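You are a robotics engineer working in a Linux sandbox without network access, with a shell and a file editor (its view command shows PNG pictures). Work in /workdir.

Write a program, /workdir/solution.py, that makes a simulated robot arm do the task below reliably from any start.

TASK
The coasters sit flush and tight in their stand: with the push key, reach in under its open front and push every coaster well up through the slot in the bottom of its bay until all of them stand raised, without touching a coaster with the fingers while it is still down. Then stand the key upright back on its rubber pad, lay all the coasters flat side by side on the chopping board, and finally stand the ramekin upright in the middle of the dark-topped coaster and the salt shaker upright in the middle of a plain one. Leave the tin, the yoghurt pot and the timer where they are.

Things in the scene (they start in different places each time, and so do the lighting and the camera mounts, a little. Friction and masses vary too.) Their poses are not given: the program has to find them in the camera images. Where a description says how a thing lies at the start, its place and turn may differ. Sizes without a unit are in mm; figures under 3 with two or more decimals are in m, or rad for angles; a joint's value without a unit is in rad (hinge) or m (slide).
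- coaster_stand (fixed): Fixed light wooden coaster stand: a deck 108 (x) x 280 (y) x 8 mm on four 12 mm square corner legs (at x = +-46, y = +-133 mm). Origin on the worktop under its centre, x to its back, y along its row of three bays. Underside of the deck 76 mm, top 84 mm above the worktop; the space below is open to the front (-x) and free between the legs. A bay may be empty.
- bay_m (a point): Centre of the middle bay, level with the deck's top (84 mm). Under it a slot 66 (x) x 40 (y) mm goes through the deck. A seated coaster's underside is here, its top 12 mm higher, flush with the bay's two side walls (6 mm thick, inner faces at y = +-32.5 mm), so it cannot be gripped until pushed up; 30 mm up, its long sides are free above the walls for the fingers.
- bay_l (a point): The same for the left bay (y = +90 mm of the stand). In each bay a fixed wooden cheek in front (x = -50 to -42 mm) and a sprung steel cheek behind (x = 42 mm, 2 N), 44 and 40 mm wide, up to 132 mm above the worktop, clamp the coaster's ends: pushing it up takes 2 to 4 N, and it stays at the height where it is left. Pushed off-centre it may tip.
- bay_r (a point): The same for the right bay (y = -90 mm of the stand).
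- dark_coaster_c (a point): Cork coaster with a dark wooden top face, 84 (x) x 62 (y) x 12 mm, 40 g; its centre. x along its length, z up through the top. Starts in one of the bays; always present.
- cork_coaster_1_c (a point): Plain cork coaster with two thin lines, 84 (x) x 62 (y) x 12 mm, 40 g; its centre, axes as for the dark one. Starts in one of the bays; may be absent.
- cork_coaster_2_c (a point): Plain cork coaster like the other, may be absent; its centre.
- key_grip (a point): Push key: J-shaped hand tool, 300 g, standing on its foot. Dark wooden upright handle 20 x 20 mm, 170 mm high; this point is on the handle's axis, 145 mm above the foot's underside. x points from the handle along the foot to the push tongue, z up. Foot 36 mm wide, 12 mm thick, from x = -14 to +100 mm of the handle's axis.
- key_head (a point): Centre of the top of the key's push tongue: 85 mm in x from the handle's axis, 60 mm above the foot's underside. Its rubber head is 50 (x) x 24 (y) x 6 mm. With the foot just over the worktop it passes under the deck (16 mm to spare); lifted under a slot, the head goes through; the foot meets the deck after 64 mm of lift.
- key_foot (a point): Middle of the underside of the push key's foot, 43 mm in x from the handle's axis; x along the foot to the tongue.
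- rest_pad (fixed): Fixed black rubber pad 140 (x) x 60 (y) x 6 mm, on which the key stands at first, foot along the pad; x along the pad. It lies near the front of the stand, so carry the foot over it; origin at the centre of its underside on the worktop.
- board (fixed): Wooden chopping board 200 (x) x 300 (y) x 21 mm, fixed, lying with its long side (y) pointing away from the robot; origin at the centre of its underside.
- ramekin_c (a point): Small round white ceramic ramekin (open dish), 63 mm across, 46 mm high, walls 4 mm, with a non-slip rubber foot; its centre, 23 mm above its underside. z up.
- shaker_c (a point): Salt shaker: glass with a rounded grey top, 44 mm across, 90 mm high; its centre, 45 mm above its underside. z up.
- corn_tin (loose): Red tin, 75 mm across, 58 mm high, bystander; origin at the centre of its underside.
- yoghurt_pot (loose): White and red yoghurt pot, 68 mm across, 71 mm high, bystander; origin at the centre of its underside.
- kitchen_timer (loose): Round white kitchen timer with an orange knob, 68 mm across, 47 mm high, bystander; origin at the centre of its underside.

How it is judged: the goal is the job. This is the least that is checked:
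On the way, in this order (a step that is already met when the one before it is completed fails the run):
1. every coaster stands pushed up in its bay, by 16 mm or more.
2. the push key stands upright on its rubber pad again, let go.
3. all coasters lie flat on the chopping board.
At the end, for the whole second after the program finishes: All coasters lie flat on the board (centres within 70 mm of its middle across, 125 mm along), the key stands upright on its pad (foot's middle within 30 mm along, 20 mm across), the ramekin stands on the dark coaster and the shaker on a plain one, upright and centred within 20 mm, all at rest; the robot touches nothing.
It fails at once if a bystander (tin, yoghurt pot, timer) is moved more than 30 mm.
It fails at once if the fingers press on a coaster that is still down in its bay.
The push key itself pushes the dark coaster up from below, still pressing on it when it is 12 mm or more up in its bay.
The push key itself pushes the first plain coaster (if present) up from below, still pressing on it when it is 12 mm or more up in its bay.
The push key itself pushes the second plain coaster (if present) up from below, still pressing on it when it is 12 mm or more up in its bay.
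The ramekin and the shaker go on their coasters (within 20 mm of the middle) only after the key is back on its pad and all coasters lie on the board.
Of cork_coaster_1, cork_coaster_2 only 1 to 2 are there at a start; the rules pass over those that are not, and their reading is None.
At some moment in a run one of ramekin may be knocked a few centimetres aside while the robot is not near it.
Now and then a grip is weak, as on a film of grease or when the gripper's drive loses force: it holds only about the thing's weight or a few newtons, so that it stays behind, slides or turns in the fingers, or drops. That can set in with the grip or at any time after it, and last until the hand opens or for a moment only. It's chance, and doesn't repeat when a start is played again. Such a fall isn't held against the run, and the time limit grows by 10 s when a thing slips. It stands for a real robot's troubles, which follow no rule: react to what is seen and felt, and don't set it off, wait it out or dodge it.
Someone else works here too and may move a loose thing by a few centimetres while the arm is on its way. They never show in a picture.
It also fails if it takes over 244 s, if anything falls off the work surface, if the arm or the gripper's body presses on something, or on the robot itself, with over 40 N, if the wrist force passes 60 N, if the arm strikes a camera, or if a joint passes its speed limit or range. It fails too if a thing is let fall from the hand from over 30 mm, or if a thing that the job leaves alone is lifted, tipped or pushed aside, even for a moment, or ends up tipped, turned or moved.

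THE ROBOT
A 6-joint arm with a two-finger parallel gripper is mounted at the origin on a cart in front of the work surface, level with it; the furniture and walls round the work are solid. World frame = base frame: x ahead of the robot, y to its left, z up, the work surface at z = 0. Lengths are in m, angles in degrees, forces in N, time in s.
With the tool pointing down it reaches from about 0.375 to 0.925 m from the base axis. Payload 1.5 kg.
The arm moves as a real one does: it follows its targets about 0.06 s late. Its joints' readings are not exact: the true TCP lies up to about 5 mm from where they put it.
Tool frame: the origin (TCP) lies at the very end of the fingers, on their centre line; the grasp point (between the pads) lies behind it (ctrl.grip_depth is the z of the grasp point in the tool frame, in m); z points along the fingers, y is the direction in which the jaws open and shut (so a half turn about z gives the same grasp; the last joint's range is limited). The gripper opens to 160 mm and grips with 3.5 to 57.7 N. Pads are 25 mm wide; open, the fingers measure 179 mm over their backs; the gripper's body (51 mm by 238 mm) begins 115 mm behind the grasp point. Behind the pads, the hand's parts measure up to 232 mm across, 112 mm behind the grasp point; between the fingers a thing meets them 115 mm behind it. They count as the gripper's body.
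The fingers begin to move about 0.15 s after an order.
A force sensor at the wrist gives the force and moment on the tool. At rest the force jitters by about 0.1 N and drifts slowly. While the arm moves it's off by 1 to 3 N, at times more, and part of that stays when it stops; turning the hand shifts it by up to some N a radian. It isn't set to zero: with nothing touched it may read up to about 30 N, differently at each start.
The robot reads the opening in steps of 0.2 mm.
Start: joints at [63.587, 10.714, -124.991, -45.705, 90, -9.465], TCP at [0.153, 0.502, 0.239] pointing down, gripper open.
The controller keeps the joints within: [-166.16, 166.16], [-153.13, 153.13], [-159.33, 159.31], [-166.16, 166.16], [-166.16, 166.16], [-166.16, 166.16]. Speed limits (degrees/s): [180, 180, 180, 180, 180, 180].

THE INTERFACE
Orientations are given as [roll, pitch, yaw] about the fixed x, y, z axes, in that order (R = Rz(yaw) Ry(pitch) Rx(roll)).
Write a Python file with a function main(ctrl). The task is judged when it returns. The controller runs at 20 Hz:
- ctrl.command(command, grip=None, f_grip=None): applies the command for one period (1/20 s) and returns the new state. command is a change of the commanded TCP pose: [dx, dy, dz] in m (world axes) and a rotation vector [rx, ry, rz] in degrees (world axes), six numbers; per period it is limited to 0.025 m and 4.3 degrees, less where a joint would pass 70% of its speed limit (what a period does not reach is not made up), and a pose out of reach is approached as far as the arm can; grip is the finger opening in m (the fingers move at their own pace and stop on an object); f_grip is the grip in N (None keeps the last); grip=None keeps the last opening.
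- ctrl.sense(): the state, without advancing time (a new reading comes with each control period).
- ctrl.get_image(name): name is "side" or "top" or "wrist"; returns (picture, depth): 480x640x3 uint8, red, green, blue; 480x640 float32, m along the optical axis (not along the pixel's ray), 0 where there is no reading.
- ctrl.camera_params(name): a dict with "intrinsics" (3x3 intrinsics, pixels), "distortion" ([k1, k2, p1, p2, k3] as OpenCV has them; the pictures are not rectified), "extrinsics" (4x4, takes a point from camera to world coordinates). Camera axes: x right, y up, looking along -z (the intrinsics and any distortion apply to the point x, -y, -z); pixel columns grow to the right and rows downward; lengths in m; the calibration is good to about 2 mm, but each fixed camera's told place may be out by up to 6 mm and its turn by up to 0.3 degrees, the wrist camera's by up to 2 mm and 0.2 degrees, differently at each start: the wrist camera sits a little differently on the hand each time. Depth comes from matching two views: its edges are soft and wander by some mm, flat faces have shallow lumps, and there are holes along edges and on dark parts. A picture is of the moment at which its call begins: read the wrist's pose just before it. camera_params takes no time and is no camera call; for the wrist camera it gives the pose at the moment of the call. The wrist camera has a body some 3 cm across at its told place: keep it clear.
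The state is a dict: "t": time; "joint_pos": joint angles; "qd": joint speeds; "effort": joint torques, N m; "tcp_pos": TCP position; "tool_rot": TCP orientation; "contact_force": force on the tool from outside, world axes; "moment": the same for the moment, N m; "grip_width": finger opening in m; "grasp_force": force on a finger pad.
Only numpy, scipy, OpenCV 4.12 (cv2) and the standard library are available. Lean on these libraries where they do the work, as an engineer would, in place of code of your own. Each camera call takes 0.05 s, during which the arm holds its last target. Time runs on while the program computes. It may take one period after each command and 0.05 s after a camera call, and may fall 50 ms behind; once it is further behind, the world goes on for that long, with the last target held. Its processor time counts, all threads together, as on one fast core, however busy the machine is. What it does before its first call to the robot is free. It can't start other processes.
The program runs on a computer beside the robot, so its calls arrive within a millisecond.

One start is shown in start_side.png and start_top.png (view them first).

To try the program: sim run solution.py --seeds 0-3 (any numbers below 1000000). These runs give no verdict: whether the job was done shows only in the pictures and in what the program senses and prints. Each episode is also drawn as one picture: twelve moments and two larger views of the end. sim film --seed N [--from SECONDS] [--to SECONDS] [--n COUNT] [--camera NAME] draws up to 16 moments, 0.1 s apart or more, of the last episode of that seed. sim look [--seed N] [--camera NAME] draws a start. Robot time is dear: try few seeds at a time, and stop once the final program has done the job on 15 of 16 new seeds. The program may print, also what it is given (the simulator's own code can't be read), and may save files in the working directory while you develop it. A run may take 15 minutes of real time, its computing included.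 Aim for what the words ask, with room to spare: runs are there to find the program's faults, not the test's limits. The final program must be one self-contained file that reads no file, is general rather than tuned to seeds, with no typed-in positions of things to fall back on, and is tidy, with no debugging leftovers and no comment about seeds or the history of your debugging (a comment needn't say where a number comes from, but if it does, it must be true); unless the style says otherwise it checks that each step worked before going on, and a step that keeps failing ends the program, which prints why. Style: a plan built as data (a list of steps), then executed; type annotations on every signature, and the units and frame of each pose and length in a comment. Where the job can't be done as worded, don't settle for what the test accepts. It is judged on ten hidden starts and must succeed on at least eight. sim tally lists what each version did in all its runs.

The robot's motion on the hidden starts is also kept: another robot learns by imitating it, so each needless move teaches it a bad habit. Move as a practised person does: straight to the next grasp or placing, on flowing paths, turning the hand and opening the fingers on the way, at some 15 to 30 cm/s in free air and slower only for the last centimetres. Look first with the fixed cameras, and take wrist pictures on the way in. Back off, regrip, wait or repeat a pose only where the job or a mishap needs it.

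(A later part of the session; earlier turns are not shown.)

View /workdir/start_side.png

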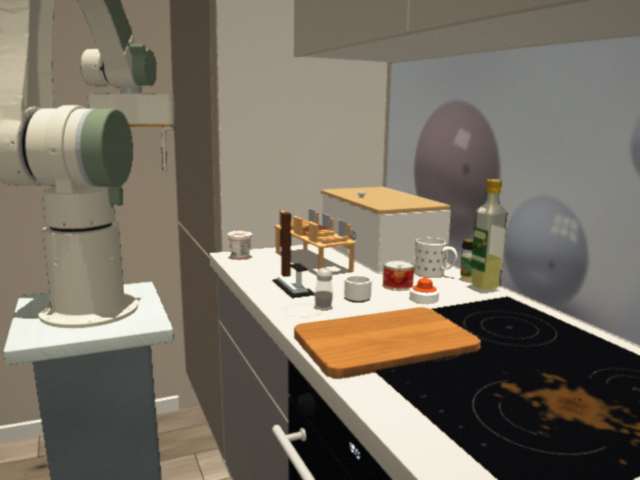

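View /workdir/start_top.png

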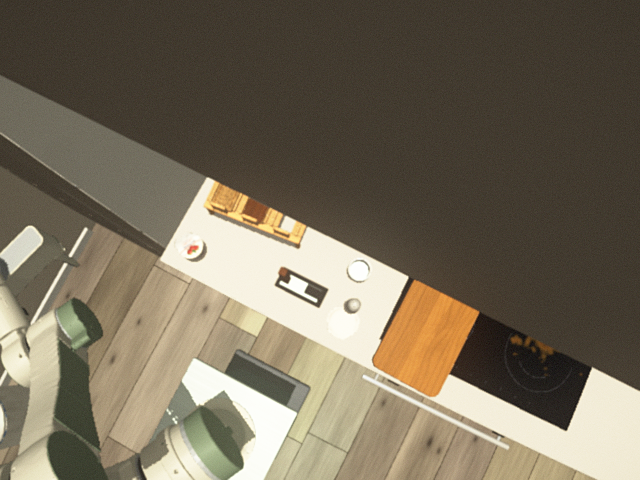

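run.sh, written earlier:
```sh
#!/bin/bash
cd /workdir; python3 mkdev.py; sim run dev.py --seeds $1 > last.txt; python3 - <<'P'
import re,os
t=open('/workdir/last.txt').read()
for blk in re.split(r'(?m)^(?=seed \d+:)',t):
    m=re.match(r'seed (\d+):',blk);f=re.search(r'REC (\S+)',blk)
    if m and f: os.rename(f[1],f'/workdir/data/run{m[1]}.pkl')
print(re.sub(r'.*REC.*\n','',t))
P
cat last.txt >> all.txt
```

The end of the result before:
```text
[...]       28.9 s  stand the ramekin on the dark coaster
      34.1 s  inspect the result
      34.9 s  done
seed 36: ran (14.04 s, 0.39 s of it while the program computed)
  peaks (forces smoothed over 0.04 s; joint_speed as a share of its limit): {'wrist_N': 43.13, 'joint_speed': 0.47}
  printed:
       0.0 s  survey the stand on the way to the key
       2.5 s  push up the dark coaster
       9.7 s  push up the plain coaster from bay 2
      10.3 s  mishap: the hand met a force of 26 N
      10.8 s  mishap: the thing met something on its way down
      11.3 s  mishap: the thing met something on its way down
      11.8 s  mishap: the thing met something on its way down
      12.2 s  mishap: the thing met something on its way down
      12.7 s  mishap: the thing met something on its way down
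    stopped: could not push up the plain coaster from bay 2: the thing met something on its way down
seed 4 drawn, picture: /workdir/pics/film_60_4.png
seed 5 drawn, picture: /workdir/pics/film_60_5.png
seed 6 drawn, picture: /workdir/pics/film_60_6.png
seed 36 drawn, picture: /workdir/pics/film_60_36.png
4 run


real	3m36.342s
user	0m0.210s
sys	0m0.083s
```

```bash
cd /workdir && wc -l solution.py && sed -n 1,520p solution.py
```

```bash
cd /workdir && sed -n 520,1020p solution.py
```

```bash
cd /workdir && sed -n 1020,1600p solution.py
```

```bash
cd /workdir && cat mkdev.py run.sh rep.py lib.py ed.py; sim tally | tail -30
```

```text
1582 solution.py
"""Push the coasters out of their stand with the key, lay them on the board and set the table.

Units are m, rad, N and s unless a comment says otherwise. A pose is [x, y, z, yaw, pitch, roll]
with R = Rz(yaw) Ry(pitch) Rx(roll), in the world (base) frame unless a comment names another.
A thing's frame has its origin in the middle of its underside (the key's: under the handle's axis).
The hand frame has its origin at the TCP, x towards the wrist camera, y along the jaws and z back
up the fingers, so that a hand with zero pitch and roll points straight down.
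"""
from __future__ import annotations

from collections import deque
from dataclasses import dataclass
from functools import partial
from itertools import product
from typing import Any, Callable, Sequence

import cv2
import numpy as np
from scipy import sparse
from scipy.optimize import least_squares
from scipy.signal import fftconvolve
from scipy.sparse.csgraph import dijkstra
from scipy.spatial.transform import Rotation

Array = np.ndarray


class Mishap(Exception):
    """Something did not go as planned; the step may be tried again."""


# ---------------------------------------------------------------------------------------- geometry

def pose_at(x: float = 0.0, y: float = 0.0, z: float = 0.0,
            yaw: float = 0.0, pitch: float = 0.0, roll: float = 0.0) -> Array:
    """A pose (m, rad) from its parts."""
    return np.array([x, y, z, yaw, pitch, roll], float)


def rotation(angles: Array) -> Rotation:
    """The rotation(s) of [yaw, pitch, roll] (rad)."""
    return Rotation.from_euler("ZYX", angles)


def compose(frame: Array, local: Array) -> Array:
    """The pose(s) `local`, given in `frame`, in the frame that `frame` is given in."""
    outer = rotation(frame[..., 3:])
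    angles = (outer * rotation(local[..., 3:])).as_euler("ZYX")
    return np.concatenate([frame[..., :3] + outer.apply(local[..., :3]), angles], axis=-1)


def invert(pose: Array) -> Array:
    """The pose of the outer frame in the frame `pose`."""
    back = rotation(pose[3:]).inv()
    return np.r_[-back.apply(pose[:3]), back.as_euler("ZYX")]


def to_local(frame: Array, points: Array) -> Array:
    """Points (m) of the outer frame, in `frame`."""
    return (points - frame[:3]) @ rotation(frame[3:]).as_matrix()


def to_outer(frame: Array, points: Array) -> Array:
    """Points (m) of `frame`, in the outer frame."""
    return points @ rotation(frame[3:]).as_matrix().T + frame[:3]


def raised(pose: Array, height: float) -> Array:
    """`pose` moved `height` (m) up."""
    return pose + pose_at(z=height)


def levelled(pose: Array) -> Array:
    """`pose` without its pitch and roll."""
    return pose_at(*pose[:4])


def tilt(pose: Array) -> float:
    """Angle (rad) between the z axes of `pose` and of its outer frame."""
    return float(np.arccos(np.cos(pose[4]) * np.cos(pose[5])))


def half_turn(yaw: float) -> float:
    """`yaw` (rad) brought into +-90 degrees by half turns."""
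    return (yaw + np.pi / 2) % np.pi - np.pi / 2


def lattice(*axes: Sequence[float]) -> Array:
    """Every combination of the values on `axes`, one to a row."""
    return np.array(list(product(*axes)), float)


def ring(radius: float, z: float, count: int = 12) -> Array:
    """Points (m) on a level circle round the z axis."""
    angle = np.linspace(0, 2 * np.pi, count, endpoint=False)
    return np.c_[radius * np.cos(angle), radius * np.sin(angle), np.full(count, z)]


class Boxes:
    """A solid made of boxes (x0, x1, y0, y1, z0, z1), given in mm in the thing's frame."""

    def __init__(self, boxes: Sequence[Sequence[float]]) -> None:
        bounds = np.array(boxes, float) / 1000
        self.centres = (bounds[:, 0::2] + bounds[:, 1::2]) / 2  # m, thing's frame
        self.halves = (bounds[:, 1::2] - bounds[:, 0::2]) / 2  # m
        self.low, self.high = bounds[:, 0::2].min(0), bounds[:, 1::2].max(0)  # m, bounding box

    def distance(self, points: Array) -> Array:
        """Distance (m, negative inside) to the solid of points (m) in the thing's frame."""
        x, y, z = (np.abs(points[:, i] - self.centres[:, i, None]) - self.halves[:, i, None]
                   for i in range(3))
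        outside = np.sqrt(np.maximum(x, 0) ** 2 + np.maximum(y, 0) ** 2 + np.maximum(z, 0) ** 2)
        return (outside + np.minimum(np.maximum(np.maximum(x, y), z), 0)).min(0)


class Turned:
    """A round thing whose outline is a line through (radius, z) points, given in mm."""

    def __init__(self, outline: Sequence[Sequence[float]]) -> None:
        self.outline = np.array(outline, float) / 1000  # m, thing's frame
        self.radius, height = self.outline.max(0)  # m
        self.low = np.array([-self.radius, -self.radius, 0.0])  # m, bounding box
        self.high = np.array([self.radius, self.radius, height])

    def distance(self, points: Array) -> Array:
        """Distance (m, negative inside) to the surface of points (m) in the thing's frame."""
        start, (dr, dz) = self.outline[:-1], np.diff(self.outline, axis=0).T[..., None]
        r = np.hypot(points[:, 0], points[:, 1]) - start[:, :1]
        z = points[:, 2] - start[:, 1:]
        along = np.clip((r * dr + z * dz) / (dr ** 2 + dz ** 2), 0, 1)
        gap = np.hypot(r - along * dr, z - along * dz)
        return np.take_along_axis(np.copysign(gap, z * dr - r * dz), gap.argmin(0)[None], 0)[0]


Shape = Boxes | Turned

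# -------------------------------------------------------------------------------------- the things

BAYS = (-0.09, 0.0, 0.09)  # m, y of the bays in the stand's frame, from the board's side on
DECK_TOP, WALL_TOP = 0.084, 0.096  # m, z of the deck's and the bay walls' tops, stand's frame
LEGS = [(x - 6, x + 6, y - 6, y + 6, 0, 76) for x in (-46, 46) for y in (-133, 133)]  # mm
STAND = Boxes([(-54, 54, -140, 140, 76, 84), *LEGS] + [
    (x0, x1, y - half, y + half, 84, top) for y in (-90, 0, 90) for x0, x1, half, top in
    ((-42, 42, 38.5, 96), (-50, -42, 22, 132), (42, 46, 20, 132), (47, 52, 21, 124))])
KEY = Boxes([(-10, 10, -10, 10, 0, 170), (-14, 100, -18, 18, 0, 12),
             (60, 110, -12, 12, 54, 60), (77, 93, -8, 8, 0, 54)])
PAD = Boxes([(-70, 70, -30, 30, 0, 6)])
BOARD = Boxes([(-150, 150, -100, 100, 0, 21)])  # x along its long side
COASTER = Boxes([(-42, 42, -31, 31, 0, 12)])
RAMEKIN = Turned([(0, 9), (27.5, 9), (27.5, 46), (31.5, 46), (31.5, 0)])
SHAKER = Turned([(0, 90), (9, 89), (14, 85), (16, 78), (15.5, 64), (18, 48), (19.5, 30), (19, 2),
                 (22, 0)])
KEY_HEAD = pose_at(0.085, 0, 0.060)  # middle of the head's top, key's frame
KEY_FOOT = pose_at(0.043)  # middle of the foot's underside, key's frame

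# Points (m, thing's frame) that stand for a carried thing in collision checks.
PROBES = {
    KEY: np.r_[lattice(np.linspace(-0.014, 0.1, 7), (-0.018, 0.018), [0]), [[-0.014, 0, 0]],
               lattice((0.06, 0.085, 0.11), (-0.012, 0.012), [0.061]), [[0.11, 0, 0.061]],
               lattice((-0.01, 0.01), (-0.01, 0.01), [0.08])],
    COASTER: lattice(np.linspace(-0.042, 0.042, 4), (-0.031, 0, 0.031), [0]),
    RAMEKIN: np.r_[ring(RAMEKIN.radius, 0), [[0, 0, 0]]],
    SHAKER: ring(SHAKER.radius, 0, 8),
}


@dataclass(eq=False)
class Thing:
    """A thing in the scene and what is known of it."""
    name: str
    shape: Shape
    pose: Array | None = None  # world frame; None until it has been seen
    lost: bool = False  # it has to be looked for; `pose` is only where it was last known


@dataclass(eq=False)
class Coaster(Thing):
    """A coaster and how far it has come."""
    bay: float = 0.0  # m, y of its bay in the stand's frame
    dark: bool = False
    pushed: bool = False


# --------------------------------------------------------------------------------------- the robot

PERIOD = 0.05  # s
FREE_SPEED, KEY_SPEED, NEAR_SPEED, TOUCH_SPEED = 0.28, 0.17, 0.11, 0.035  # m/s
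TURN_SPEED = np.radians(78)  # rad/s
SMOOTHING = np.convolve(np.ones(5), np.ones(5)) / 25  # weights of the last periods' waypoints
BUMP_FORCE = 18.0  # N of unexpected force at which the arm stops
TOUCH_FORCE = 6.0  # N upwards that tells that a thing has landed
FINGER_THICKNESS = 0.0095  # m
BODY_START, BODY_HALF = 0.1265, 0.119  # m, the gripper's body: lowest z and largest y, hand frame
HOME = pose_at(0.153, 0.502, 0.239, np.radians(73.05))  # commanded hand pose at the start
DOWN = Rotation.from_euler("x", np.pi)  # the tool frame in the hand frame

# The arm's links (m), fitted to its joint and TCP readings.
SHOULDER_HEIGHT, WRIST_OFFSET, WRIST_LINK, HAND_LENGTH = 0.3396, 0.0863, 0.2065, 0.2752
FOLDED_SPAN = 0.160  # m from the shoulder to the fourth joint with the elbow at its limit

# Points (m, hand frame) on the gripper's body, the wrist camera and the wrist.
BODY_PROBES = np.r_[
    lattice((-0.0255, 0.0255), np.linspace(-BODY_HALF, BODY_HALF, 7), [BODY_START]),
    lattice((-0.0255, 0.0255), (-BODY_HALF, BODY_HALF), [0.225]),
    lattice([0.09], (-0.01, 0.024), (0.18, 0.215)), ring(0.038, 0.33, 6)]


def finger_probes(opening: float) -> Array:
    """Points (m, hand frame) on the fingertips at `opening` (m)."""
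    inner, outer = opening / 2, opening / 2 + FINGER_THICKNESS
    return lattice((-0.0125, 0.0125), (-outer, -inner, inner, outer), [0])


def reach_margin(xyz: Array, angles: Array) -> Array:
    """How far (m) the arm could still fold with the hand at `xyz` (m), turned by `angles` (rad)."""
    up = rotation(angles).as_matrix()[..., 2]
    x, y, z = (xyz + HAND_LENGTH * up).T
    radius = np.sqrt(np.maximum(x ** 2 + y ** 2 - WRIST_OFFSET ** 2, 0))
    heading = np.arctan2(y, x) - np.arctan2(WRIST_OFFSET, radius)
    lean = np.arctan2(up[..., 0] * np.cos(heading) + up[..., 1] * np.sin(heading), up[..., 2])
    return np.hypot(np.maximum(radius - WRIST_LINK * np.cos(lean), 0),
                    z - SHOULDER_HEIGHT + WRIST_LINK * np.sin(lean)) - FOLDED_SPAN


class Arm:
    """Streams queued hand poses through a smoothing filter and watches force and grip."""

    def __init__(self, ctrl: Any) -> None:
        self.ctrl = ctrl
        self.state = ctrl.sense()
        self.target = HOME  # commanded hand pose
        self.queue: deque[Array] = deque()  # hand poses still to come, one for each period
        self.recent = deque([self.target] * len(SMOOTHING), maxlen=len(SMOOTHING))
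        self.bias = self.state["contact_force"]  # N, reading with nothing touched
        self.lifts: deque[float] = deque(maxlen=14)  # N, the last upward forces
        self.opening: float | None = None  # m, ordered
        self.grip_force: float | None = None  # N, ordered
        self.held_width: float | None = None  # m, opening while a thing is held

    @property
    def pose(self) -> Array:
        """The measured hand pose."""
        turn = Rotation.from_euler("xyz", self.state["tool_rot"], degrees=True) * DOWN
        return np.r_[self.state["tcp_pos"], turn.as_euler("ZYX")]

    @property
    def end(self) -> Array:
        """The hand pose at which the queued motion ends."""
        return self.queue[-1] if self.queue else self.recent[-1]

    @property
    def width(self) -> float:
        """The measured opening (m)."""
        return self.state["grip_width"]

    def add(self, poses: Sequence[Array] | Array, speed: float | Array) -> int:
        """Queue a path through hand poses at `speed` (m/s, one or one a leg); gives its periods."""
        path = np.vstack([self.end, *poses])
        legs = np.diff(path, axis=0)
        time = np.r_[0, np.cumsum(np.maximum(np.linalg.norm(legs[:, :3], axis=1) / speed,
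                                             np.linalg.norm(legs[:, 3:], axis=1) / TURN_SPEED))]
        count = max(1, round(time[-1] / PERIOD))
        moments = np.linspace(0, time[-1], count + 1)[1:]
        self.queue.extend(np.column_stack([np.interp(moments, time, part) for part in path.T]))
        return count

    def steer(self, goal: Array, periods: int) -> None:
        """Bend the queued path within `periods` so that it ends at the hand pose `goal`."""
        change = goal - self.end
        self.queue.extend([self.end] * (periods - len(self.queue)))
        self.queue = deque(pose + min(1, (i + 1) / periods) * change
                           for i, pose in enumerate(self.queue))

    def tighten_corner(self, periods: int = 2) -> None:
        """Make the corner between the queued path and the next one sharper."""
        self.queue.extend([self.end] * periods)

    def tick(self, limit: float = BUMP_FORCE) -> None:
        """Move on for one period; stop if the unexpected force passes `limit` (N)."""
        self.recent.append(self.queue.popleft() if self.queue else self.recent[-1])
        target = SMOOTHING @ np.array(self.recent)
        turn = (rotation(target[3:]) * rotation(self.target[3:]).inv()).as_rotvec(degrees=True)
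        self.state = self.ctrl.command(np.r_[target[:3] - self.target[:3], turn],
                                       self.opening, self.grip_force)
        self.target = target
        force = self.state["contact_force"] - self.bias
        if np.linalg.norm(force) > limit:
            self.halt(self.pose)
            raise Mishap(f"the hand met a force of {np.linalg.norm(force):.0f} N")
        self.bias = self.bias + 0.03 * force
        self.lifts.append(self.state["contact_force"][2])
        if self.held_width is not None and self.held_width - self.width > 0.004:
            raise Mishap("the thing left the fingers")

    def feels_lighter(self) -> bool:
        """Whether the grip has just slackened or the load has just lost about the key's weight."""
        lifts = np.array(self.lifts)
        lighter = len(lifts) == self.lifts.maxlen and lifts[-4:].mean() - lifts[:8].mean() > 2.0
        if lighter:
            self.lifts.clear()
        return lighter or self.state["grasp_force"] < 0.7 * self.grip_force

    def breathe(self) -> None:
        """Keep a motion going between two spells of computing."""
        if self.queue:
            self.tick()

    def run(self, left: int = 0) -> None:
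        """Move on until `left` periods remain queued; the hand is then still under way."""
        while len(self.queue) > left:
            self.tick()

    def finish(self, early: int = 0) -> None:
        """Move on until the hand is at rest, or `early` periods before that."""
        self.run()
        for _ in range(len(SMOOTHING) - early):
            if np.array_equal(self.recent[early], self.recent[-1]):
                break
            self.tick()

    def halt(self, pose: Array) -> None:
        """Drop the queued motion and make for a hand pose close by at once."""
        self.queue.clear()
        self.recent.extend([pose] * len(SMOOTHING))

    def land(self) -> None:
        """End the queued descent, or stop it at the first touch if that comes just before."""
        goal, rest = self.end, self.bias[2]
        while self.queue or np.linalg.norm(self.target - goal) > 1e-4:
            self.tick(2 * BUMP_FORCE)
            if self.state["contact_force"][2] - rest > TOUCH_FORCE:
                self.halt(self.pose)
                if self.pose[2] - goal[2] > 0.006:
                    raise Mishap("the thing met something on its way down")
                return

    def ease_off(self) -> None:
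        """Stop, give way to whatever presses on the hand, and make up for any lost commands."""
        self.halt(self.end if np.ptp(self.recent, axis=0).max() == 0 else self.target)
        for _ in range(5):
            self.tick(np.inf)
            force = self.state["contact_force"] - self.bias
            if np.linalg.norm(force) > TOUCH_FORCE:
                self.halt(self.end + pose_at(*force * 0.0007 / np.linalg.norm(force)))
        if np.linalg.norm(force) < TOUCH_FORCE and np.abs(self.pose - self.target)[:3].max() > 0.003:
            self.target = self.pose
            self.halt(self.pose)

    def close(self, force: float) -> None:
        """Close the fingers with `force` (N) and wait until they have stopped."""
        self.opening, self.grip_force = 0.0, force
        for period in range(30):
            before = self.width
            self.tick()
            if period > 3 and before - self.width < 0.0005:
                break

    def release(self, opening: float) -> None:
        """Open the fingers to `opening` (m) and wait until they are nearly there."""
        self.opening, self.held_width = opening, None
        for _ in range(20):
            self.tick(2 * BUMP_FORCE)
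            if self.width > opening - 0.006:
                break


# -------------------------------------------------------------------------------------- perception

CELL = 0.004  # m, side of a cell of the height map
MAP_ORIGIN = np.array([0.0, -0.65])  # m, world xy of the map's first corner
MAP_SHAPE = (240, 325)  # cells along world x and y
MAP_TOP = 0.35  # m; only furniture is higher
# The parts of a pose that a fit may change.
POSITION, UPRIGHT, LEANING, IN_JAWS = (0, 1, 2), (0, 1, 2, 3), (0, 1, 2, 4, 5), (0, 2, 4)


def cells(xy: Array) -> tuple[Array, Array]:
    """Row and column in the height map of world points (m)."""
    return tuple(np.clip(((xy[..., i] - MAP_ORIGIN[i]) / CELL).astype(np.int32), 0, size - 1)
                 for i, size in enumerate(MAP_SHAPE))


def footprint(pose: Array, low: Array, high: Array, margin: float = 0.0) -> Array:
    """The map cells under a box (corners in m in the frame `pose`) grown by `margin` (m)."""
    corners = to_outer(pose, lattice(*zip(low[:3] - margin, high[:3] + margin)))
    hull = cv2.convexHull(np.column_stack(cells(corners)[::-1]))
    return cv2.fillConvexPoly(np.zeros(MAP_SHAPE, np.uint8), hull, 1).astype(bool)


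@dataclass
class Cloud:
    """Coloured points."""
    points: Array  # m, world frame
    colours: Array  # red, green, blue, 0 to 255

    def __getitem__(self, keep: Array | slice) -> Cloud:
        return Cloud(self.points[keep], self.colours[keep])

    def __len__(self) -> int:
        return len(self.points)

    def between(self, low: float, high: float) -> Cloud:
        """The points whose world z lies between two heights (m)."""
        return self[(self.points[:, 2] > low) & (self.points[:, 2] < high)]

    def around(self, centre: Array, radius: float) -> Cloud:
        """The points within `radius` (m) of the upright line through `centre` (m, world frame)."""
        return self[np.hypot(*(self.points[:, :2] - centre[:2]).T) < radius]

    def woody(self) -> Array:
        """Which points are as brown as wood or cork."""
        red, green, blue = self.colours.T
        return (blue < 0.68 * red) & (green < 0.97 * red) & (green > 0.3 * red) & (red > 12)

    def reddish(self) -> Array:
        """Which points have the colour of the dark wood."""
        return self.colours[:, 0] > 1.33 * self.colours[:, 1] + 2

    def redness(self) -> float:
        """Red over green: high for the dark wood, whatever the light."""
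        return float(np.median(self.colours[:, 0] / (self.colours[:, 1] + 1)))

    def clumps(self, bridge: int = 1) -> list[Cloud]:
        """The groups that hang together as seen from above, largest first."""
        where = cells(self.points)
        mask = np.zeros(MAP_SHAPE, np.uint8)
        mask[where] = 1
        labels = cv2.connectedComponents(cv2.dilate(mask, np.ones((bridge, bridge))))[1][where]
        sizes = np.bincount(labels, minlength=1)
        return [self[labels == label] for label in np.argsort(-sizes)[:8] if sizes[label] > 8]

    def heights(self, floor: float) -> Array:
        """The map of the highest point in each cell (m over world z `floor`; -1 where unseen)."""
        top = np.full(MAP_SHAPE, -1.0)
        np.maximum.at(top, cells(self.points), self.points[:, 2] - floor)
        return top


class Camera:
    """Turns a camera's pictures into point clouds."""

    def __init__(self, ctrl: Any, name: str, stride: int) -> None:
        self.ctrl, self.name, self.stride = ctrl, name, stride
        params = ctrl.camera_params(name)
        pixels = np.mgrid[:480:stride, :640:stride][::-1].reshape(2, -1).T.astype(np.float32)
        x, y = cv2.undistortPoints(pixels[:, None], params["intrinsics"],
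                                   params["distortion"])[:, 0].T
        self.eye = params["extrinsics"][:3, 3]  # m, world frame: where the last picture was taken
        self.rays = np.c_[x, -y, -np.ones_like(x)]  # camera frame, at unit depth

    def cloud(self) -> Cloud:
        """Take a picture; points on blurred depth edges and below the worktop are left out."""
        placement = self.ctrl.camera_params(self.name)["extrinsics"]  # camera to world, m
        picture, depth = self.ctrl.get_image(self.name)
        self.eye = placement[:3, 3]
        block = np.ones((3, 3))
        step = cv2.dilate(depth, block) - cv2.erode(np.where(depth > 0, depth, np.inf), block)
        every = np.s_[::self.stride, ::self.stride]
        keep = ((depth > 0) & (step < 0.03 * depth))[every].ravel()
        points = self.rays[keep] * depth[every].ravel()[keep, None]
        colours = picture[every].reshape(-1, 3)[keep].astype(np.float32)
        return Cloud(points @ placement[:3, :3].T + placement[:3, 3], colours).between(-0.02, 1.0)


def fit(shape: Shape, points: Array, guess: Array, free: Sequence[int],
        pivot: Array | None = None) -> tuple[Array, int]:
    """Fit a pose to world points (m); also counts the points that agree with it.

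    The guess may move in the `free` parts of a pose in the frame `pivot` (by default its own).
    """
    pivot = guess if pivot is None else pivot
    points, offset = to_local(pivot, points), compose(invert(pivot), guess)
    spread = np.diag([1, 1, 1, 10, 10, 10])[list(free)]  # a rad weighs as much as 0.1 m

    def gaps(change: Array, near: Array) -> Array:
        return shape.distance(to_local(offset, to_local(change @ spread, near)))

    def misfit(change: Array, near: Array) -> Array:
        return np.r_[gaps(change, near), 0.15 * change]

    change = np.zeros(len(free))
    for gate in (0.014, 0.005):  # m, how far from the surface a point may lie
        near = points[np.abs(gaps(change, points)) < gate]
        if len(near) < 20:
            return guess, 0
        change = least_squares(misfit, change, args=(near[::len(near) // 700 + 1],), loss="soft_l1",
                               f_scale=0.002, x_scale=0.01, xtol=1e-2, max_nfev=7).x
    pose = compose(pivot, compose(change @ spread, offset))
    return pose, int(np.sum(np.abs(gaps(change, near)) < 0.003))


def best_guess(shape: Shape, points: Array, guesses: Array) -> Array:
    """The pose among `guesses` that lays the shape closest to most of the world points (m)."""
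    points = points[::len(points) // 200 + 1]
    local = (points - guesses[:, None, :3]) @ rotation(guesses[:, 3:]).as_matrix()
    gaps = np.abs(shape.distance(local.reshape(-1, 3))).reshape(len(guesses), -1)
    return guesses[np.argmin(np.minimum(gaps, 0.01).sum(1))]


def rectangle(points: Array) -> tuple[Array, float, Array]:
    """Centre (m), heading of the long side (rad) and sides (m, long first) round xy points (m)."""
    centre, sides, degrees = cv2.minAreaRect(points[:, :2].astype(np.float32))
    heading = np.radians(degrees) + (np.pi / 2 if sides[0] < sides[1] else 0)
    return np.array(centre), half_turn(heading), np.sort(sides)[::-1]


def coaster_pose(points: Array, yaw: float, eye: Array | None) -> Array | None:
    """The pose of the coaster whose top face these world points (m) show, if they show one.

    With `eye`, the camera's position (m, world frame), the face may be hidden on its far side;
    the coaster is then taken to lie within 45 degrees of `yaw` (rad).
    """
    face = points
    for gate in (0.005, 0.003, 0.0022):  # m from the face's plane
        centre = face.mean(0)
        normal = np.linalg.eigh(np.cov(face.T))[1][:, 0]
        face = points[np.abs((points - centre) @ normal) < gate]
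        if len(face) < 100:
            return None
    x, y, z = normal * np.sign(normal[2])
```

```text
    x, y, z = normal * np.sign(normal[2])
    plane = pose_at(*centre, 0, np.arctan2(x, z), -np.arcsin(y))
    middle, heading, sides = rectangle(to_local(plane, face))
    if eye is not None and abs(half_turn(heading - yaw)) > np.pi / 4:
        heading, sides = half_turn(heading + np.pi / 2), sides[::-1]
    pose = compose(plane, pose_at(*middle, -COASTER.high[2], heading))
    hidden = 2 * COASTER.high[:2] - sides  # m of its length and width
    if hidden.min() < -0.011 or (hidden.max() if eye is None else hidden.min()) > 0.016:
        return None
    if eye is not None:
        away = -np.sign(to_local(pose, eye)[:2])
        pose = compose(pose, pose_at(*np.where(hidden > 0.008, away * (hidden - 0.002) / 2, 0)))
    return pose


def spot_round(shape: Turned, heights: Array, allowed: Array) -> tuple[float, Array]:
    """Score (1 at best) and world xy (m) of the best match in a map of heights over its support."""
    span = np.arange(-12, 13) * CELL  # m from the thing's axis
    radius = np.hypot(span[:, None], span)
    crest = shape.outline[shape.outline[:, 1] > shape.high[2] - 0.002, 0]  # m, radii of its top
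    column, row, columns, rows = cv2.boundingRect(allowed.view(np.uint8))
    share = np.pad(np.maximum(heights, 0) / shape.high[2], 12)[row:row + rows + 24,
                                                               column:column + columns + 24]
    filled = np.minimum(share, 1)
    zones = [((radius > crest.min() - 0.002) & (radius < crest.max() + 0.002),
              filled - 3 * np.maximum(share - 1.12, 0)),
             (radius < crest.min() - 0.012, -filled),
             ((radius > shape.radius + 0.007) & (radius < shape.radius + 0.015), -filled)]
    score = sum(fftconvolve(value, zone / zone.sum(), "valid") for zone, value in zones if zone.any())
    score[~allowed[row:row + rows, column:column + columns]] = -np.inf
    best = np.unravel_index(np.argmax(score), score.shape)
    return float(score[best]), MAP_ORIGIN + (np.array(best) + [row, column] + 0.5) * CELL


class Scene:
    """What the cameras have shown: the furniture, a height map and the poses of the things."""

    def __init__(self, clouds: Sequence[Cloud]) -> None:
        """Take in the first look of the fixed cameras, the better view last."""
        self.floor = 0.0  # m, world z of the worktop as the wrist camera sees it
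        self.heights = np.zeros(MAP_SHAPE)  # m over the worktop
        self.stand, self.board = Thing("stand", STAND), Thing("board", BOARD)
        self.key, self.pad = Thing("key", KEY), Thing("pad", PAD)
        self.ramekin, self.shaker = Thing("ramekin", RAMEKIN), Thing("shaker", SHAKER)
        self.coasters: list[Coaster] = []
        self.measure_furniture(np.vstack([cloud.points for cloud in clouds]))
        clouds = [self.on_worktop(cloud) for cloud in clouds]
        for cloud in clouds:
            cloud.points[:, 2] -= self.worktop_height(cloud)
            self.update_map(cloud)
        both = Cloud(np.vstack([c.points for c in clouds]), np.vstack([c.colours for c in clouds]))
        self.find_board(both)
        if not self.find_key(both, 0):
            raise Mishap("the key is not to be seen")
        self.find_stand(both[~self.shows(self.key, both, 0.012)])

    def measure_furniture(self, points: Array) -> None:
        """Measure the worktop's edge, the cabinet on its left and the cupboard over it."""
        x, y, z = points[(points[:, 0] > 0.3) & (points[:, 0] < 0.85)].T  # m, clear of the robot
        self.edge = np.percentile(x[np.abs(z) < 0.015], 0.3)  # m, world x of the worktop's edge
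        self.wall = np.median(y[(z > 0.25) & (z < 0.45) & (x > self.edge + 0.05) & (y > 0)
                                & (x < 0.7)])  # m, world y of the cabinet's side
        over = (z > MAP_TOP) & (y < self.wall - 0.05) & (x > self.edge + 0.05)
        self.cupboard = np.percentile([x[over], z[over]], 3, axis=1)  # m, world x, z of its corner

    def on_worktop(self, cloud: Cloud) -> Cloud:
        """The points on and over the worktop, without the furniture."""
        x, y, z = cloud.points.T
        return cloud[(x > self.edge - 0.01) & (x < 0.95) & (y < self.wall - 0.012)
                     & (y > MAP_ORIGIN[1]) & (z < MAP_TOP)]

    def worktop_height(self, cloud: Cloud) -> float:
        """World z (m) of the bare worktop in a cloud."""
        low = cloud.between(-0.015, 0.012)
        bare = low.points[low.colours[:, 2] > 60, 2]
        return float(np.median(bare)) if len(bare) > 500 else self.floor

    def update_map(self, cloud: Cloud) -> None:
        """Raise the height map where the cloud shows more, lower it where it shows the ground."""
        seen = cloud.heights(self.floor)
        np.copyto(self.heights, seen, where=(seen > -1) & ((seen < 0.04) | (seen > self.heights)))

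    def take_in(self, cloud: Cloud, carried: Thing | None) -> Cloud:
        """Bring the map up to date with a wrist cloud; gives its points over the worktop."""
        x, y, z = cloud.points.T
        side = y[(np.abs(y - self.wall) < 0.015) & (z > 0.085) & (x > self.edge + 0.03)]
        if len(side) > 300:
            self.wall = float(np.median(side))
        cloud = self.on_worktop(cloud)
        self.floor = self.worktop_height(cloud)
        self.update_map(cloud if carried is None else cloud[~self.shows(carried, cloud, 0.02)])
        cloud = cloud.between(self.floor + 0.0035, MAP_TOP)
        self.refine_board(cloud)
        return cloud

    @staticmethod
    def shows(thing: Thing, cloud: Cloud, gap: float) -> Array:
        """Which points lie within `gap` (m) of a thing."""
        local = to_local(thing.pose, cloud.points)
        near = np.all((local > thing.shape.low - gap) & (local < thing.shape.high + gap), axis=1)
        near[near] = thing.shape.distance(local[near]) < gap
        return near

    def without_others(self, cloud: Cloud, thing: Thing) -> Cloud:
        """The points that the stand, the board, the pad and the coasters do not explain."""
        for other in (self.board, self.pad, self.stand, *self.coasters):
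            if other is not thing and other.pose is not None:
                cloud = cloud[~self.shows(other, cloud, 0.004)]
        return cloud

    def refine_board(self, cloud: Cloud) -> None:
        """Shift the board so that it covers all that the cloud shows of its top."""
        top = cloud.between(self.floor + BOARD.high[2] - 0.003, self.floor + BOARD.high[2] + 0.003)
        local = to_local(self.board.pose, top.points[top.woody()])
        local = local[np.all(np.abs(local[:, :2]) < BOARD.high[:2] + 0.025, axis=1)]
        if len(local) > 1500:
            low, middle, high = np.percentile(local, [0.2, 50, 99.8], axis=0)
            x, y, _ = np.maximum(high - BOARD.high, 0) + np.minimum(low - BOARD.low, 0)
            self.board.pose = compose(self.board.pose, pose_at(x, y, middle[2] - BOARD.high[2]))

    def find_board(self, cloud: Cloud) -> None:
        """Find the board: the largest wooden face at its height."""
        level = cloud.between(0.015, 0.028)
        for clump in level[level.woody()].clumps(2):
            centre, heading, sides = rectangle(clump.points)
            if np.allclose(sides, 2 * BOARD.high[:2], atol=0.04):
                self.board.pose = pose_at(*centre, 0, heading)
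                return
        raise Mishap("the board is not to be seen")

    def find_stand(self, cloud: Cloud) -> None:
        """Find the stand: the wood at its deck's height, near where it was seen before."""
        level = cloud.between(0.07, 0.14)
        clumps = level[level.woody()].clumps(6)
        if not clumps or len(clumps[0]) < 300:
            raise Mishap("the stand is not to be seen")
        points = clumps[0].points
        if self.stand.pose is None:
            centre, heading, _ = rectangle(points)
            self.stand.pose = pose_at(*centre, 0, half_turn(heading + np.pi / 2))
        shifts = lattice(np.arange(-3, 4) * 0.007, np.arange(-5, 6) * 0.008, [0],
                         np.radians([-4, 0, 4]), [0], [0])  # poses in the stand's frame
        guess = best_guess(STAND, points, self.stand.pose + shifts)
        guess, _ = fit(STAND, points, guess, UPRIGHT)
        x, y, z = np.abs(to_local(guess, level.points)).T
        telling = (x < 0.062) & (y < 0.148) & ((x > 0.047) | (y > 0.133) | (z > 0.104))  # its edges
        self.stand.pose, _ = fit(STAND, level.points[telling], guess, UPRIGHT)

    def find_key(self, cloud: Cloud, radius: float) -> bool:
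        """Find the standing key within `radius` (m) of where it was: its handle by its colour and
        by standing alone, then where its foot points.
        """
        level = cloud.between(self.floor + 0.142, self.floor + 0.19)
        handle = level[level.reddish()]
        if self.key.pose is not None:
            handle = handle.around(self.key.pose, radius + 0.015)
        red, tall = ((part.heights(self.floor) > 0).astype(np.float32) for part in (handle, level))
        crowd = cv2.blur(tall, (22, 22)) - cv2.blur(tall, (11, 11)) / 4
        best = np.unravel_index(np.argmax(cv2.blur(red, (6, 6)) - 5 * crowd), MAP_SHAPE)
        handle = handle.around(MAP_ORIGIN + np.array(best) * CELL, 0.02)
        if len(handle) < 15:
            return False
        centre = np.mean(np.percentile(handle.points[:, :2], [5, 95], axis=0), axis=0)
        base = np.clip(np.percentile(handle.points[:, 2], 90) - KEY.high[2],
                       self.floor, self.floor + PAD.high[2])  # m, world z of its foot
        near = self.without_others(cloud.around(centre, 0.125).between(base + 0.006, MAP_TOP),
                                   self.key)
        steel = near.points[~near.woody()]
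        yaws = np.arange(-np.pi, np.pi, 0.1)
        if self.key.pose is not None:  # the deck may hide its foot, and it has not turned far
            yaws = self.key.pose[3] + yaws[np.abs(yaws) < np.pi / 4]
        telling = np.r_[steel[::len(steel) // 150 + 1], handle.points[::len(handle) // 50 + 1]]
        guess = best_guess(KEY, telling, np.array([pose_at(*centre, base, yaw) for yaw in yaws]))
        pose, support = fit(KEY, near.points, guess, UPRIGHT)
        if support < 60:
            return False
        self.key.pose = pose
        return True

    def find_pad(self, cloud: Cloud) -> None:
        """Find the black pad under the key; where it does not show whole, go by the key's foot."""
        foot = raised(compose(self.key.pose, KEY_FOOT), -PAD.high[2])
        low = cloud.around(foot, 0.13).between(-1, self.floor + 0.009)
        black = low.points[low.colours.max(1) < 85]
        if self.pad.pose is None:
            self.pad.pose = foot
        if len(black) < 100:
            return
        shifts = lattice(np.arange(-4, 5) * 0.008, np.arange(-4, 5) * 0.006, [0],
                         np.radians(np.arange(-15, 16, 5)), [0], [0])  # poses in the foot's frame
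        guess = best_guess(PAD, black, compose(foot, shifts))
        black = black[PAD.distance(to_local(guess, black)) < 0.008]
        centre, heading, sides = rectangle(black)
        if np.allclose(sides, 2 * PAD.high[:2], atol=0.009):
            self.pad.pose = pose_at(*centre, np.median(black[:, 2]) - PAD.high[2],
                                    foot[3] + half_turn(heading - foot[3]))

    def find_seated_coasters(self, cloud: Cloud) -> None:
        """See which bays hold a coaster and which of them is the dark one."""
        x, y, z = to_local(self.stand.pose, cloud.points).T
        tops = {bay: cloud[(np.abs(x) < 0.03) & (np.abs(y - bay) < 0.016)
                           & (np.abs(z - WALL_TOP) < 0.005)] for bay in BAYS}
        redness = {bay: top.redness() for bay, top in tops.items() if len(top) > 60}
        if len(redness) < 2:
            raise Mishap("fewer than two coasters are to be seen in the stand")
        for bay in redness:
            dark = bay == max(redness, key=redness.get)
            name = "dark coaster" if dark else f"plain coaster from bay {BAYS.index(bay) + 1}"
            seat = compose(self.stand.pose, pose_at(0, bay, DECK_TOP))
            self.coasters.append(Coaster(name, COASTER, seat, bay=bay, dark=dark))

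    def find_coaster(self, coaster: Coaster, cloud: Cloud, radius: float,
                     eye: Array | None = None) -> bool:
        """Find a coaster within `radius` (m) of where it was; for `eye` see coaster_pose."""
        near = cloud.around(coaster.pose, radius + 0.055)
        near = self.without_others(near[near.woody()], coaster)
        poses = [coaster_pose(clump.points, coaster.pose[3], eye)
                 for clump in near.clumps() if len(clump) > 100]
        poses = [pose for pose in poses if pose is not None]
        if poses:
            coaster.pose = poses[np.argmin([np.hypot(*(p - coaster.pose)[:2]) for p in poses])]
        return bool(poses)

    def spots(self, thing: Thing, heights: Array, radius: float) -> list[Array]:
        """Rough poses of a standing round thing in a height map, one for each surface that it may
        be on, within `radius` (m) of where it was.
        """
        allowed = ~(footprint(self.stand.pose, STAND.low, STAND.high, 0.01)
                    | footprint(self.key.pose, KEY.low, KEY.high))
        surfaces = [(0.0, ~footprint(self.board.pose, BOARD.low, BOARD.high, -0.01))]  # m, cells
        if thing.pose is not None:
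            allowed &= footprint(levelled(thing.pose), np.zeros(3), np.zeros(3), radius)
            board = footprint(self.board.pose, BOARD.low, BOARD.high, 0.035)
            surfaces += [(BOARD.high[2], board), (BOARD.high[2] + COASTER.high[2], board)]
        matches = [(*spot_round(thing.shape, heights - level, allowed & area), level)
                   for level, area in surfaces if (allowed & area).any()]
        return [pose_at(*xy, self.floor + level) for score, xy, level in matches if score > 0.1]

    def find_round(self, thing: Thing, cloud: Cloud, radius: float) -> bool:
        """Find the standing ramekin or shaker within `radius` (m) of where it was."""
        best = 0.0
        for guess in self.spots(thing, cloud.heights(self.floor), radius):
            near = cloud.around(guess, thing.shape.radius + 0.008)
            near = near[~near.woody()].between(self.floor + 0.008, MAP_TOP)
            points = near.points[::len(near) // 600 + 1]
            pose, support = fit(thing.shape, points, guess, POSITION)
            if thing is self.ramekin and 0 < support < 0.9 * len(points):
                leaning, more = fit(thing.shape, points, pose, LEANING)
                if more > 1.1 * support:
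                    pose, support = leaning, more
            if support > max(60, 0.6 * len(points)) and support / len(points) > best:
                best, thing.pose = support / len(points), pose
            if best > 0.9:
                break
        return best > 0

    def find(self, thing: Thing, cloud: Cloud, radius: float = 0.07) -> bool:
        """Find a loose thing that is not in the hand within `radius` (m) of where it was."""
        if thing is self.key:
            return self.find_key(cloud, radius)
        if isinstance(thing, Coaster):
            return self.find_coaster(thing, cloud, radius)
        return self.find_round(thing, cloud, radius)

    def follow(self, thing: Thing, cloud: Cloud, hand: Array, width: float) -> bool:
        """Find a thing near where it ought to be, between the jaws, `width` (m) apart, of the hand
        at pose `hand`.
        """
        near = cloud[self.shows(thing, cloud, 0.035)]
        near = near[np.abs(to_local(hand, near.points)[:, 1]) < width / 2 + 0.003]
        if isinstance(thing, Coaster):
            return self.find_coaster(thing, near, 0.03)
        near = near[near.reddish() if thing is self.key else ~near.woody()]  # of the key, its handle
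        points = self.without_others(near[::len(near) // 1500 + 1], thing).points
        if len(points) < 60:
            return False
        pose, support = fit(thing.shape, points, thing.pose, IN_JAWS, hand)
        if support < 0.85 * len(points):
            slips = lattice((0, -0.01, 0.01), [0], np.arange(-10, 3) * 0.006, [0],
                            np.radians(np.arange(-40, 41, 8)), [0])  # poses in the hand frame
            guesses = compose(hand, compose(slips, compose(invert(hand), thing.pose)))
            other = fit(thing.shape, points, best_guess(thing.shape, points, guesses), IN_JAWS, hand)
            if other[1] > 1.1 * support:
                pose, support = other
        if support < 0.5 * len(points):
            return False
        thing.pose = pose
        return True

    def ground_under(self, thing: Thing) -> float | None:
        """World z (m) at which a held thing could be stood down where it is, if it could."""
        pose, low, high = levelled(thing.pose), thing.shape.low, thing.shape.high
        cover = footprint(pose, low, high)
        if thing is self.key:
            if compose(pose, KEY_FOOT)[0] < self.edge + 0.015 or pose[2] > self.floor + 0.07:
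                return None
            cover &= ~footprint(self.stand.pose, STAND.low, STAND.high, 0.012)
            if (cover & footprint(self.pad.pose, PAD.low, PAD.high, -CELL / 2)).any():
                return self.pad.pose[2] + PAD.high[2]
        return self.floor if np.mean(self.heights[cover] > 0.014) < 0.05 else None

    def recheck(self, coaster: Coaster, cloud: Cloud, eye: Array) -> None:
        """Find a partly hidden coaster, seen from `eye` (m, world frame), on the board; it is lost
        if bare board shows where it was.
        """
        if not self.find_coaster(coaster, cloud, 0.08, eye):
            local = to_local(coaster.pose, cloud.around(coaster.pose, 0.05).points)
            coaster.lost = np.sum(np.all(np.abs(local) < [0.037, 0.026, 0.003], axis=1)) > 60

    def in_bay(self, coaster: Coaster) -> bool:
        """Whether a coaster is between the cheeks of its bay."""
        x, y, z = to_local(self.stand.pose, coaster.pose[:3])
        return abs(x) < 0.012 and abs(y - coaster.bay) < 0.04 and 0.07 < z < 0.135

    def erase(self, thing: Thing) -> None:
        """Take a thing off the height map."""
        self.heights[footprint(thing.pose, thing.shape.low, thing.shape.high, 0.006)] = 0


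# ---------------------------------------------------------------------------------------- planning

CARRY_HEIGHT = 0.011  # m, key's foot over the worktop: midway between the pad and the deck
PUSH_LIFT = 0.035  # m that a coaster is pushed up
WALL_GAP = 0.006  # m kept between the gripper's body and the cabinet


class Space:
    """The level distance from any point to the nearest obstacle at its height."""

    def __init__(self, scene: Scene, ignored: Thing | None = None) -> None:
        self.scene = scene
        stand = scene.stand.pose
        tops = np.where(scene.heights > 0.014, scene.heights, -1.0)  # m over the worktop
        if ignored is not None:
            tops[footprint(ignored.pose, ignored.shape.low, ignored.shape.high, 0.006)] = -1
        if ignored is not scene.key and not scene.key.lost:
            for centre, half in zip(KEY.centres, KEY.halves):
                part = footprint(scene.key.pose, centre - half, centre + half)
                tops[part] = np.maximum(tops[part], centre[2] + half[2] + PAD.high[2])
        tops[footprint(stand, STAND.low, STAND.high, 0.012)] = -1
        for leg in np.array(LEGS) / 1000:
            tops[footprint(stand, leg[0::2], leg[1::2])] = DECK_TOP
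        deck = footprint(stand, STAND.low, STAND.high)
        cabinet_row, cabinet_column = cells(np.array([scene.edge, scene.wall]))
        tops[cabinet_row:, cabinet_column:] = np.inf
        bottoms = np.r_[np.arange(-0.005, 0.2, 0.01), 0.225, 0.26, 0.36, scene.cupboard[1] - 0.008]
        self.layer_of_mm = np.searchsorted(bottoms, np.arange(1000) / 1000 + 1e-4) - 1
        self.layers = np.empty((len(bottoms), *MAP_SHAPE), np.float32)  # m
        for layer, bottom in zip(self.layers, bottoms):
            blocked = tops > bottom - 0.008
            if 0.07 < bottom < STAND.high[2] + 0.008:
                blocked |= deck
            if bottom == bottoms[-1]:
                blocked[cells(scene.cupboard)[0]:] = True
            layer[:] = (cv2.distanceTransform((~blocked).view(np.uint8), cv2.DIST_L2, 5) - 0.5) * CELL

    def clearance(self, xyz: Array, angles: Array, probes: Array) -> Array:
        """Room (m) round `probes` (m, hand frame) with the hand at `xyz` (m), turned by `angles`."""
        arms = probes @ np.swapaxes(rotation(angles).as_matrix(), -1, -2)
        points = xyz[:, None].astype(np.float32) + arms.astype(np.float32)
        millimetres = np.clip(((points[..., 2] - self.scene.floor) * 1000).astype(np.int32), 0, 999)
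        room = self.layers[(self.layer_of_mm[millimetres], *cells(points))].min(1)
        return np.minimum(room, 2 * reach_margin(xyz, angles))

    def room(self, poses: Array, probes: Array) -> Array:
        """Room (m) round `probes` (m, hand frame) at each of the hand poses."""
        return self.clearance(poses[:, :3], poses[:, 3:], probes)

    def arch(self, start: Array, goal: Array, probes: Array, rise: float = 0.0) -> Array:
        """The shortest clear curve of hand poses that bulges up (by `rise` m or more) or aside."""
        t = np.linspace(0, 1, 26)[:, None]
        progress = t ** 3 * (10 - 15 * t + 6 * t ** 2)
        line = start + progress * (goal - start)
        way = (goal - start)[:2]  # m, world frame
        length = np.linalg.norm(way)
        aside = 4 * progress * (1 - progress) * pose_at(-way[1], way[0]) / max(length, 1e-6)
        first = (1 - progress - (1 - t) ** 5) * pose_at(z=1)
        second = (progress - t ** 5) * pose_at(z=1)
        ends = self.room(np.array([start, goal]), probes)
        wanted = np.minimum(0.02, np.minimum(ends[0] + 0.2 * length * progress,
                                             ends[1] + 0.2 * length * (1 - progress)))[:, 0] - 0.004
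        lifts = np.array([0, 0.02, 0.045, 0.075, 0.11, 0.16]) + min(rise, length / 3)  # m
        bulges = lattice(lifts, lifts, np.array([0, -1, 1, -2, 2, -3, 3]) * min(0.04, length / 6))
        curves = line + np.tensordot(bulges, np.array([first, second, aside]), 1)
        lengths = np.linalg.norm(np.diff(curves[..., :3], axis=1), axis=2).sum(1)
        fallback, most = None, 0.0
        for batch in np.split(np.argsort(lengths), [8, 40, 120]):
            room = self.room(curves[batch].reshape(-1, 6), probes).reshape(len(batch), -1)
            clear = np.all(room >= wanted, axis=1)
            if clear.any():
                return curves[batch[clear.argmax()], 1:]
            tightest = np.where(wanted > 0, room, np.inf).min(1)
            if tightest.max() > most:
                fallback, most = curves[batch[tightest.argmax()], 1:], tightest.max()
        if fallback is None:
            raise Mishap("there is no clear way for the hand")
        return fallback


class KeyRouter:
    """Finds low, clear ways for the upright key. Its places are [x, y, z, yaw], stand's frame."""

    LEVELS = (CARRY_HEIGHT, 0.06, 0.105, 0.148)  # m, heights at which the foot may travel
    SCALE = np.array([1, 1, 1.5, 0.09])  # what a m or a rad of each part of a place costs
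    ROOMY, TIGHT = 0.016, 0.003  # m of room: as much as is wanted, as little as will do

    def __init__(self, space: Space, grasp: Array) -> None:
        """`grasp` is the hand's pose in the key's frame."""
        self.space, self.grasp, self.stand = space, grasp, space.scene.stand.pose
        self.probes = np.r_[BODY_PROBES, finger_probes(0.02), to_local(grasp, PROBES[KEY])]

    def place(self, key_pose: Array) -> Array:
        """The place of a key pose."""
        return compose(invert(self.stand), key_pose)[:4]

    def hand_poses(self, places: Array) -> Array:
        """The hand poses that hold the key at `places`."""
        yaw = places[:, 3] + self.stand[3]
        x, y, z = self.grasp[:3]
        poses = np.tile(self.grasp, (len(places), 1))
        poses[:, :3] = to_outer(self.stand, places[:, :3]) + np.c_[
            x * np.cos(yaw) - y * np.sin(yaw), x * np.sin(yaw) + y * np.cos(yaw), np.full_like(yaw, z)]
        poses[:, 3] += yaw
        return poses

    def room(self, places: Array) -> Array:
        """Room (m) round key and hand; a foot near the worktop's edge counts as tight."""
        poses = self.hand_poses(places)
        same_turn = np.ptp(places[:, 3]) == 0
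        room = self.space.clearance(poses[:, :3], poses[0, 3:] if same_turn else poses[:, 3:],
                                    self.probes)
        foot = (to_outer(self.stand, places[:, :3])[:, 0]
                + KEY_FOOT[0] * np.cos(places[:, 3] + self.stand[3]))  # m, world x
        return np.minimum(room, np.maximum(foot - self.space.scene.edge, 2 * self.TIGHT))

    def under(self, bay: float) -> Array:
        """The place with the head under a bay's slot; turned a little only if that makes room."""
        shifts = lattice((0, 0.003, -0.003), np.radians([0, 4, -4, 8, -8]))  # m along x, rad
        shift, yaw = shifts.T
        places = np.c_[shift - KEY_HEAD[0] * np.cos(yaw), bay - KEY_HEAD[0] * np.sin(yaw),
                       np.full_like(yaw, CARRY_HEIGHT), yaw]
        merit = np.minimum(self.room(places), 0.007) - 0.5 * np.abs(shift) - 0.02 * np.abs(yaw)
        return places[np.argmax(merit)]

    def route(self, start: Array, goal: Array, breathe: Callable[[], None]) -> tuple[Array, Array]:
        """Hand poses from one place to another, and the speeds (m/s) up to them: less where the
        arm is nearly folded or the foot is about to come down. Calls `breathe` now and then.
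        """
        places = np.linspace(start, goal, 30)
        room = self.room(places)
        if room.min() < max(self.TIGHT, min(room[0], room[-1], self.ROOMY) - CELL):
            places = self.pull_taut(self.search(start, goal, breathe), breathe)
        poses = self.hand_poses(places)
        speeds = KEY_SPEED * np.clip(0.65 + 12 * reach_margin(poses[:, :3], poses[:, 3:]), 0.65, 1)
        landing = (places[:, 2] > CARRY_HEIGHT + 0.004) & (places[:, 2] < 0.035)
        speeds[np.convolve(landing, np.ones(5), "same") > 0] = KEY_SPEED / 3
        return poses, speeds

    def search(self, start: Array, goal: Array, breathe: Callable[[], None]) -> Array:
        """The cheapest chain of places on a grid."""
        low, high = np.minimum(start, goal), np.maximum(start, goal)
        axes = [np.arange(-0.205, max(high[0] + 0.06, 0), 0.01),
                np.arange(min(round(low[1], 2) - 0.08, -0.3), max(high[1] + 0.08, 0.15), 0.01),
                np.array(self.LEVELS), np.arange(low[3] // 0.2 - 1, high[3] // 0.2 + 3) * 0.2]
        grid = np.stack(np.meshgrid(*axes, indexing="ij"), axis=-1)
        room = np.empty(grid.shape[:-1])
        for turn in range(len(axes[3])):
            room[..., turn] = self.room(grid[..., turn, :].reshape(-1, 4)).reshape(room.shape[:-1])
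            if turn % 3 == 2:
                breathe()
        places, index = grid.reshape(-1, 4), np.arange(room.size).reshape(room.shape)
        free = room.ravel() > self.TIGHT
        toll = 1 + 6 * np.maximum(1 - room.ravel() / self.ROOMY, 0) ** 2 + 12 * places[:, 2]
        edges = []
        for move in ((1, 0, 0, 0), (0, 1, 0, 0), (1, 1, 0, 0), (1, -1, 0, 0), (0, 0, 1, 0),
                     (0, 0, 0, 1)):
            here, there = (index[tuple(slice(max(-way * m, 0), size - max(way * m, 0))
                                       for m, size in zip(move, room.shape))].ravel()
                           for way in (1, -1))
            usable = free[here] & free[there]
            here, there = here[usable], there[usable]
            length = np.linalg.norm((places[here] - places[there]) * self.SCALE, axis=1)
            edges.append((length * (toll[here] + toll[there]), here, there))
        breathe()
        cost, here, there = map(np.concatenate, zip(*edges))
        first, node = (np.argmin(np.linalg.norm((places - end) * self.SCALE, axis=1) + ~free)
                       for end in (start, goal))
        _, previous = dijkstra(sparse.csr_matrix((cost, (here, there)), shape=(room.size,) * 2),
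                               directed=False, indices=first, return_predecessors=True)
        breathe()
        chain = [goal, places[node]]
        while node != first:
            node = previous[node]
            if node < 0:
                raise Mishap("there is no clear way for the key")
            chain.append(places[node])
        return np.array([start, *chain[::-1]])

    def pull_taut(self, chain: Array, breathe: Callable[[], None]) -> Array:
        """Straighten a chain of places as far as that costs no room."""
        along = np.r_[0, np.cumsum(np.linalg.norm(np.diff(chain, axis=0) * self.SCALE, axis=1))]
```

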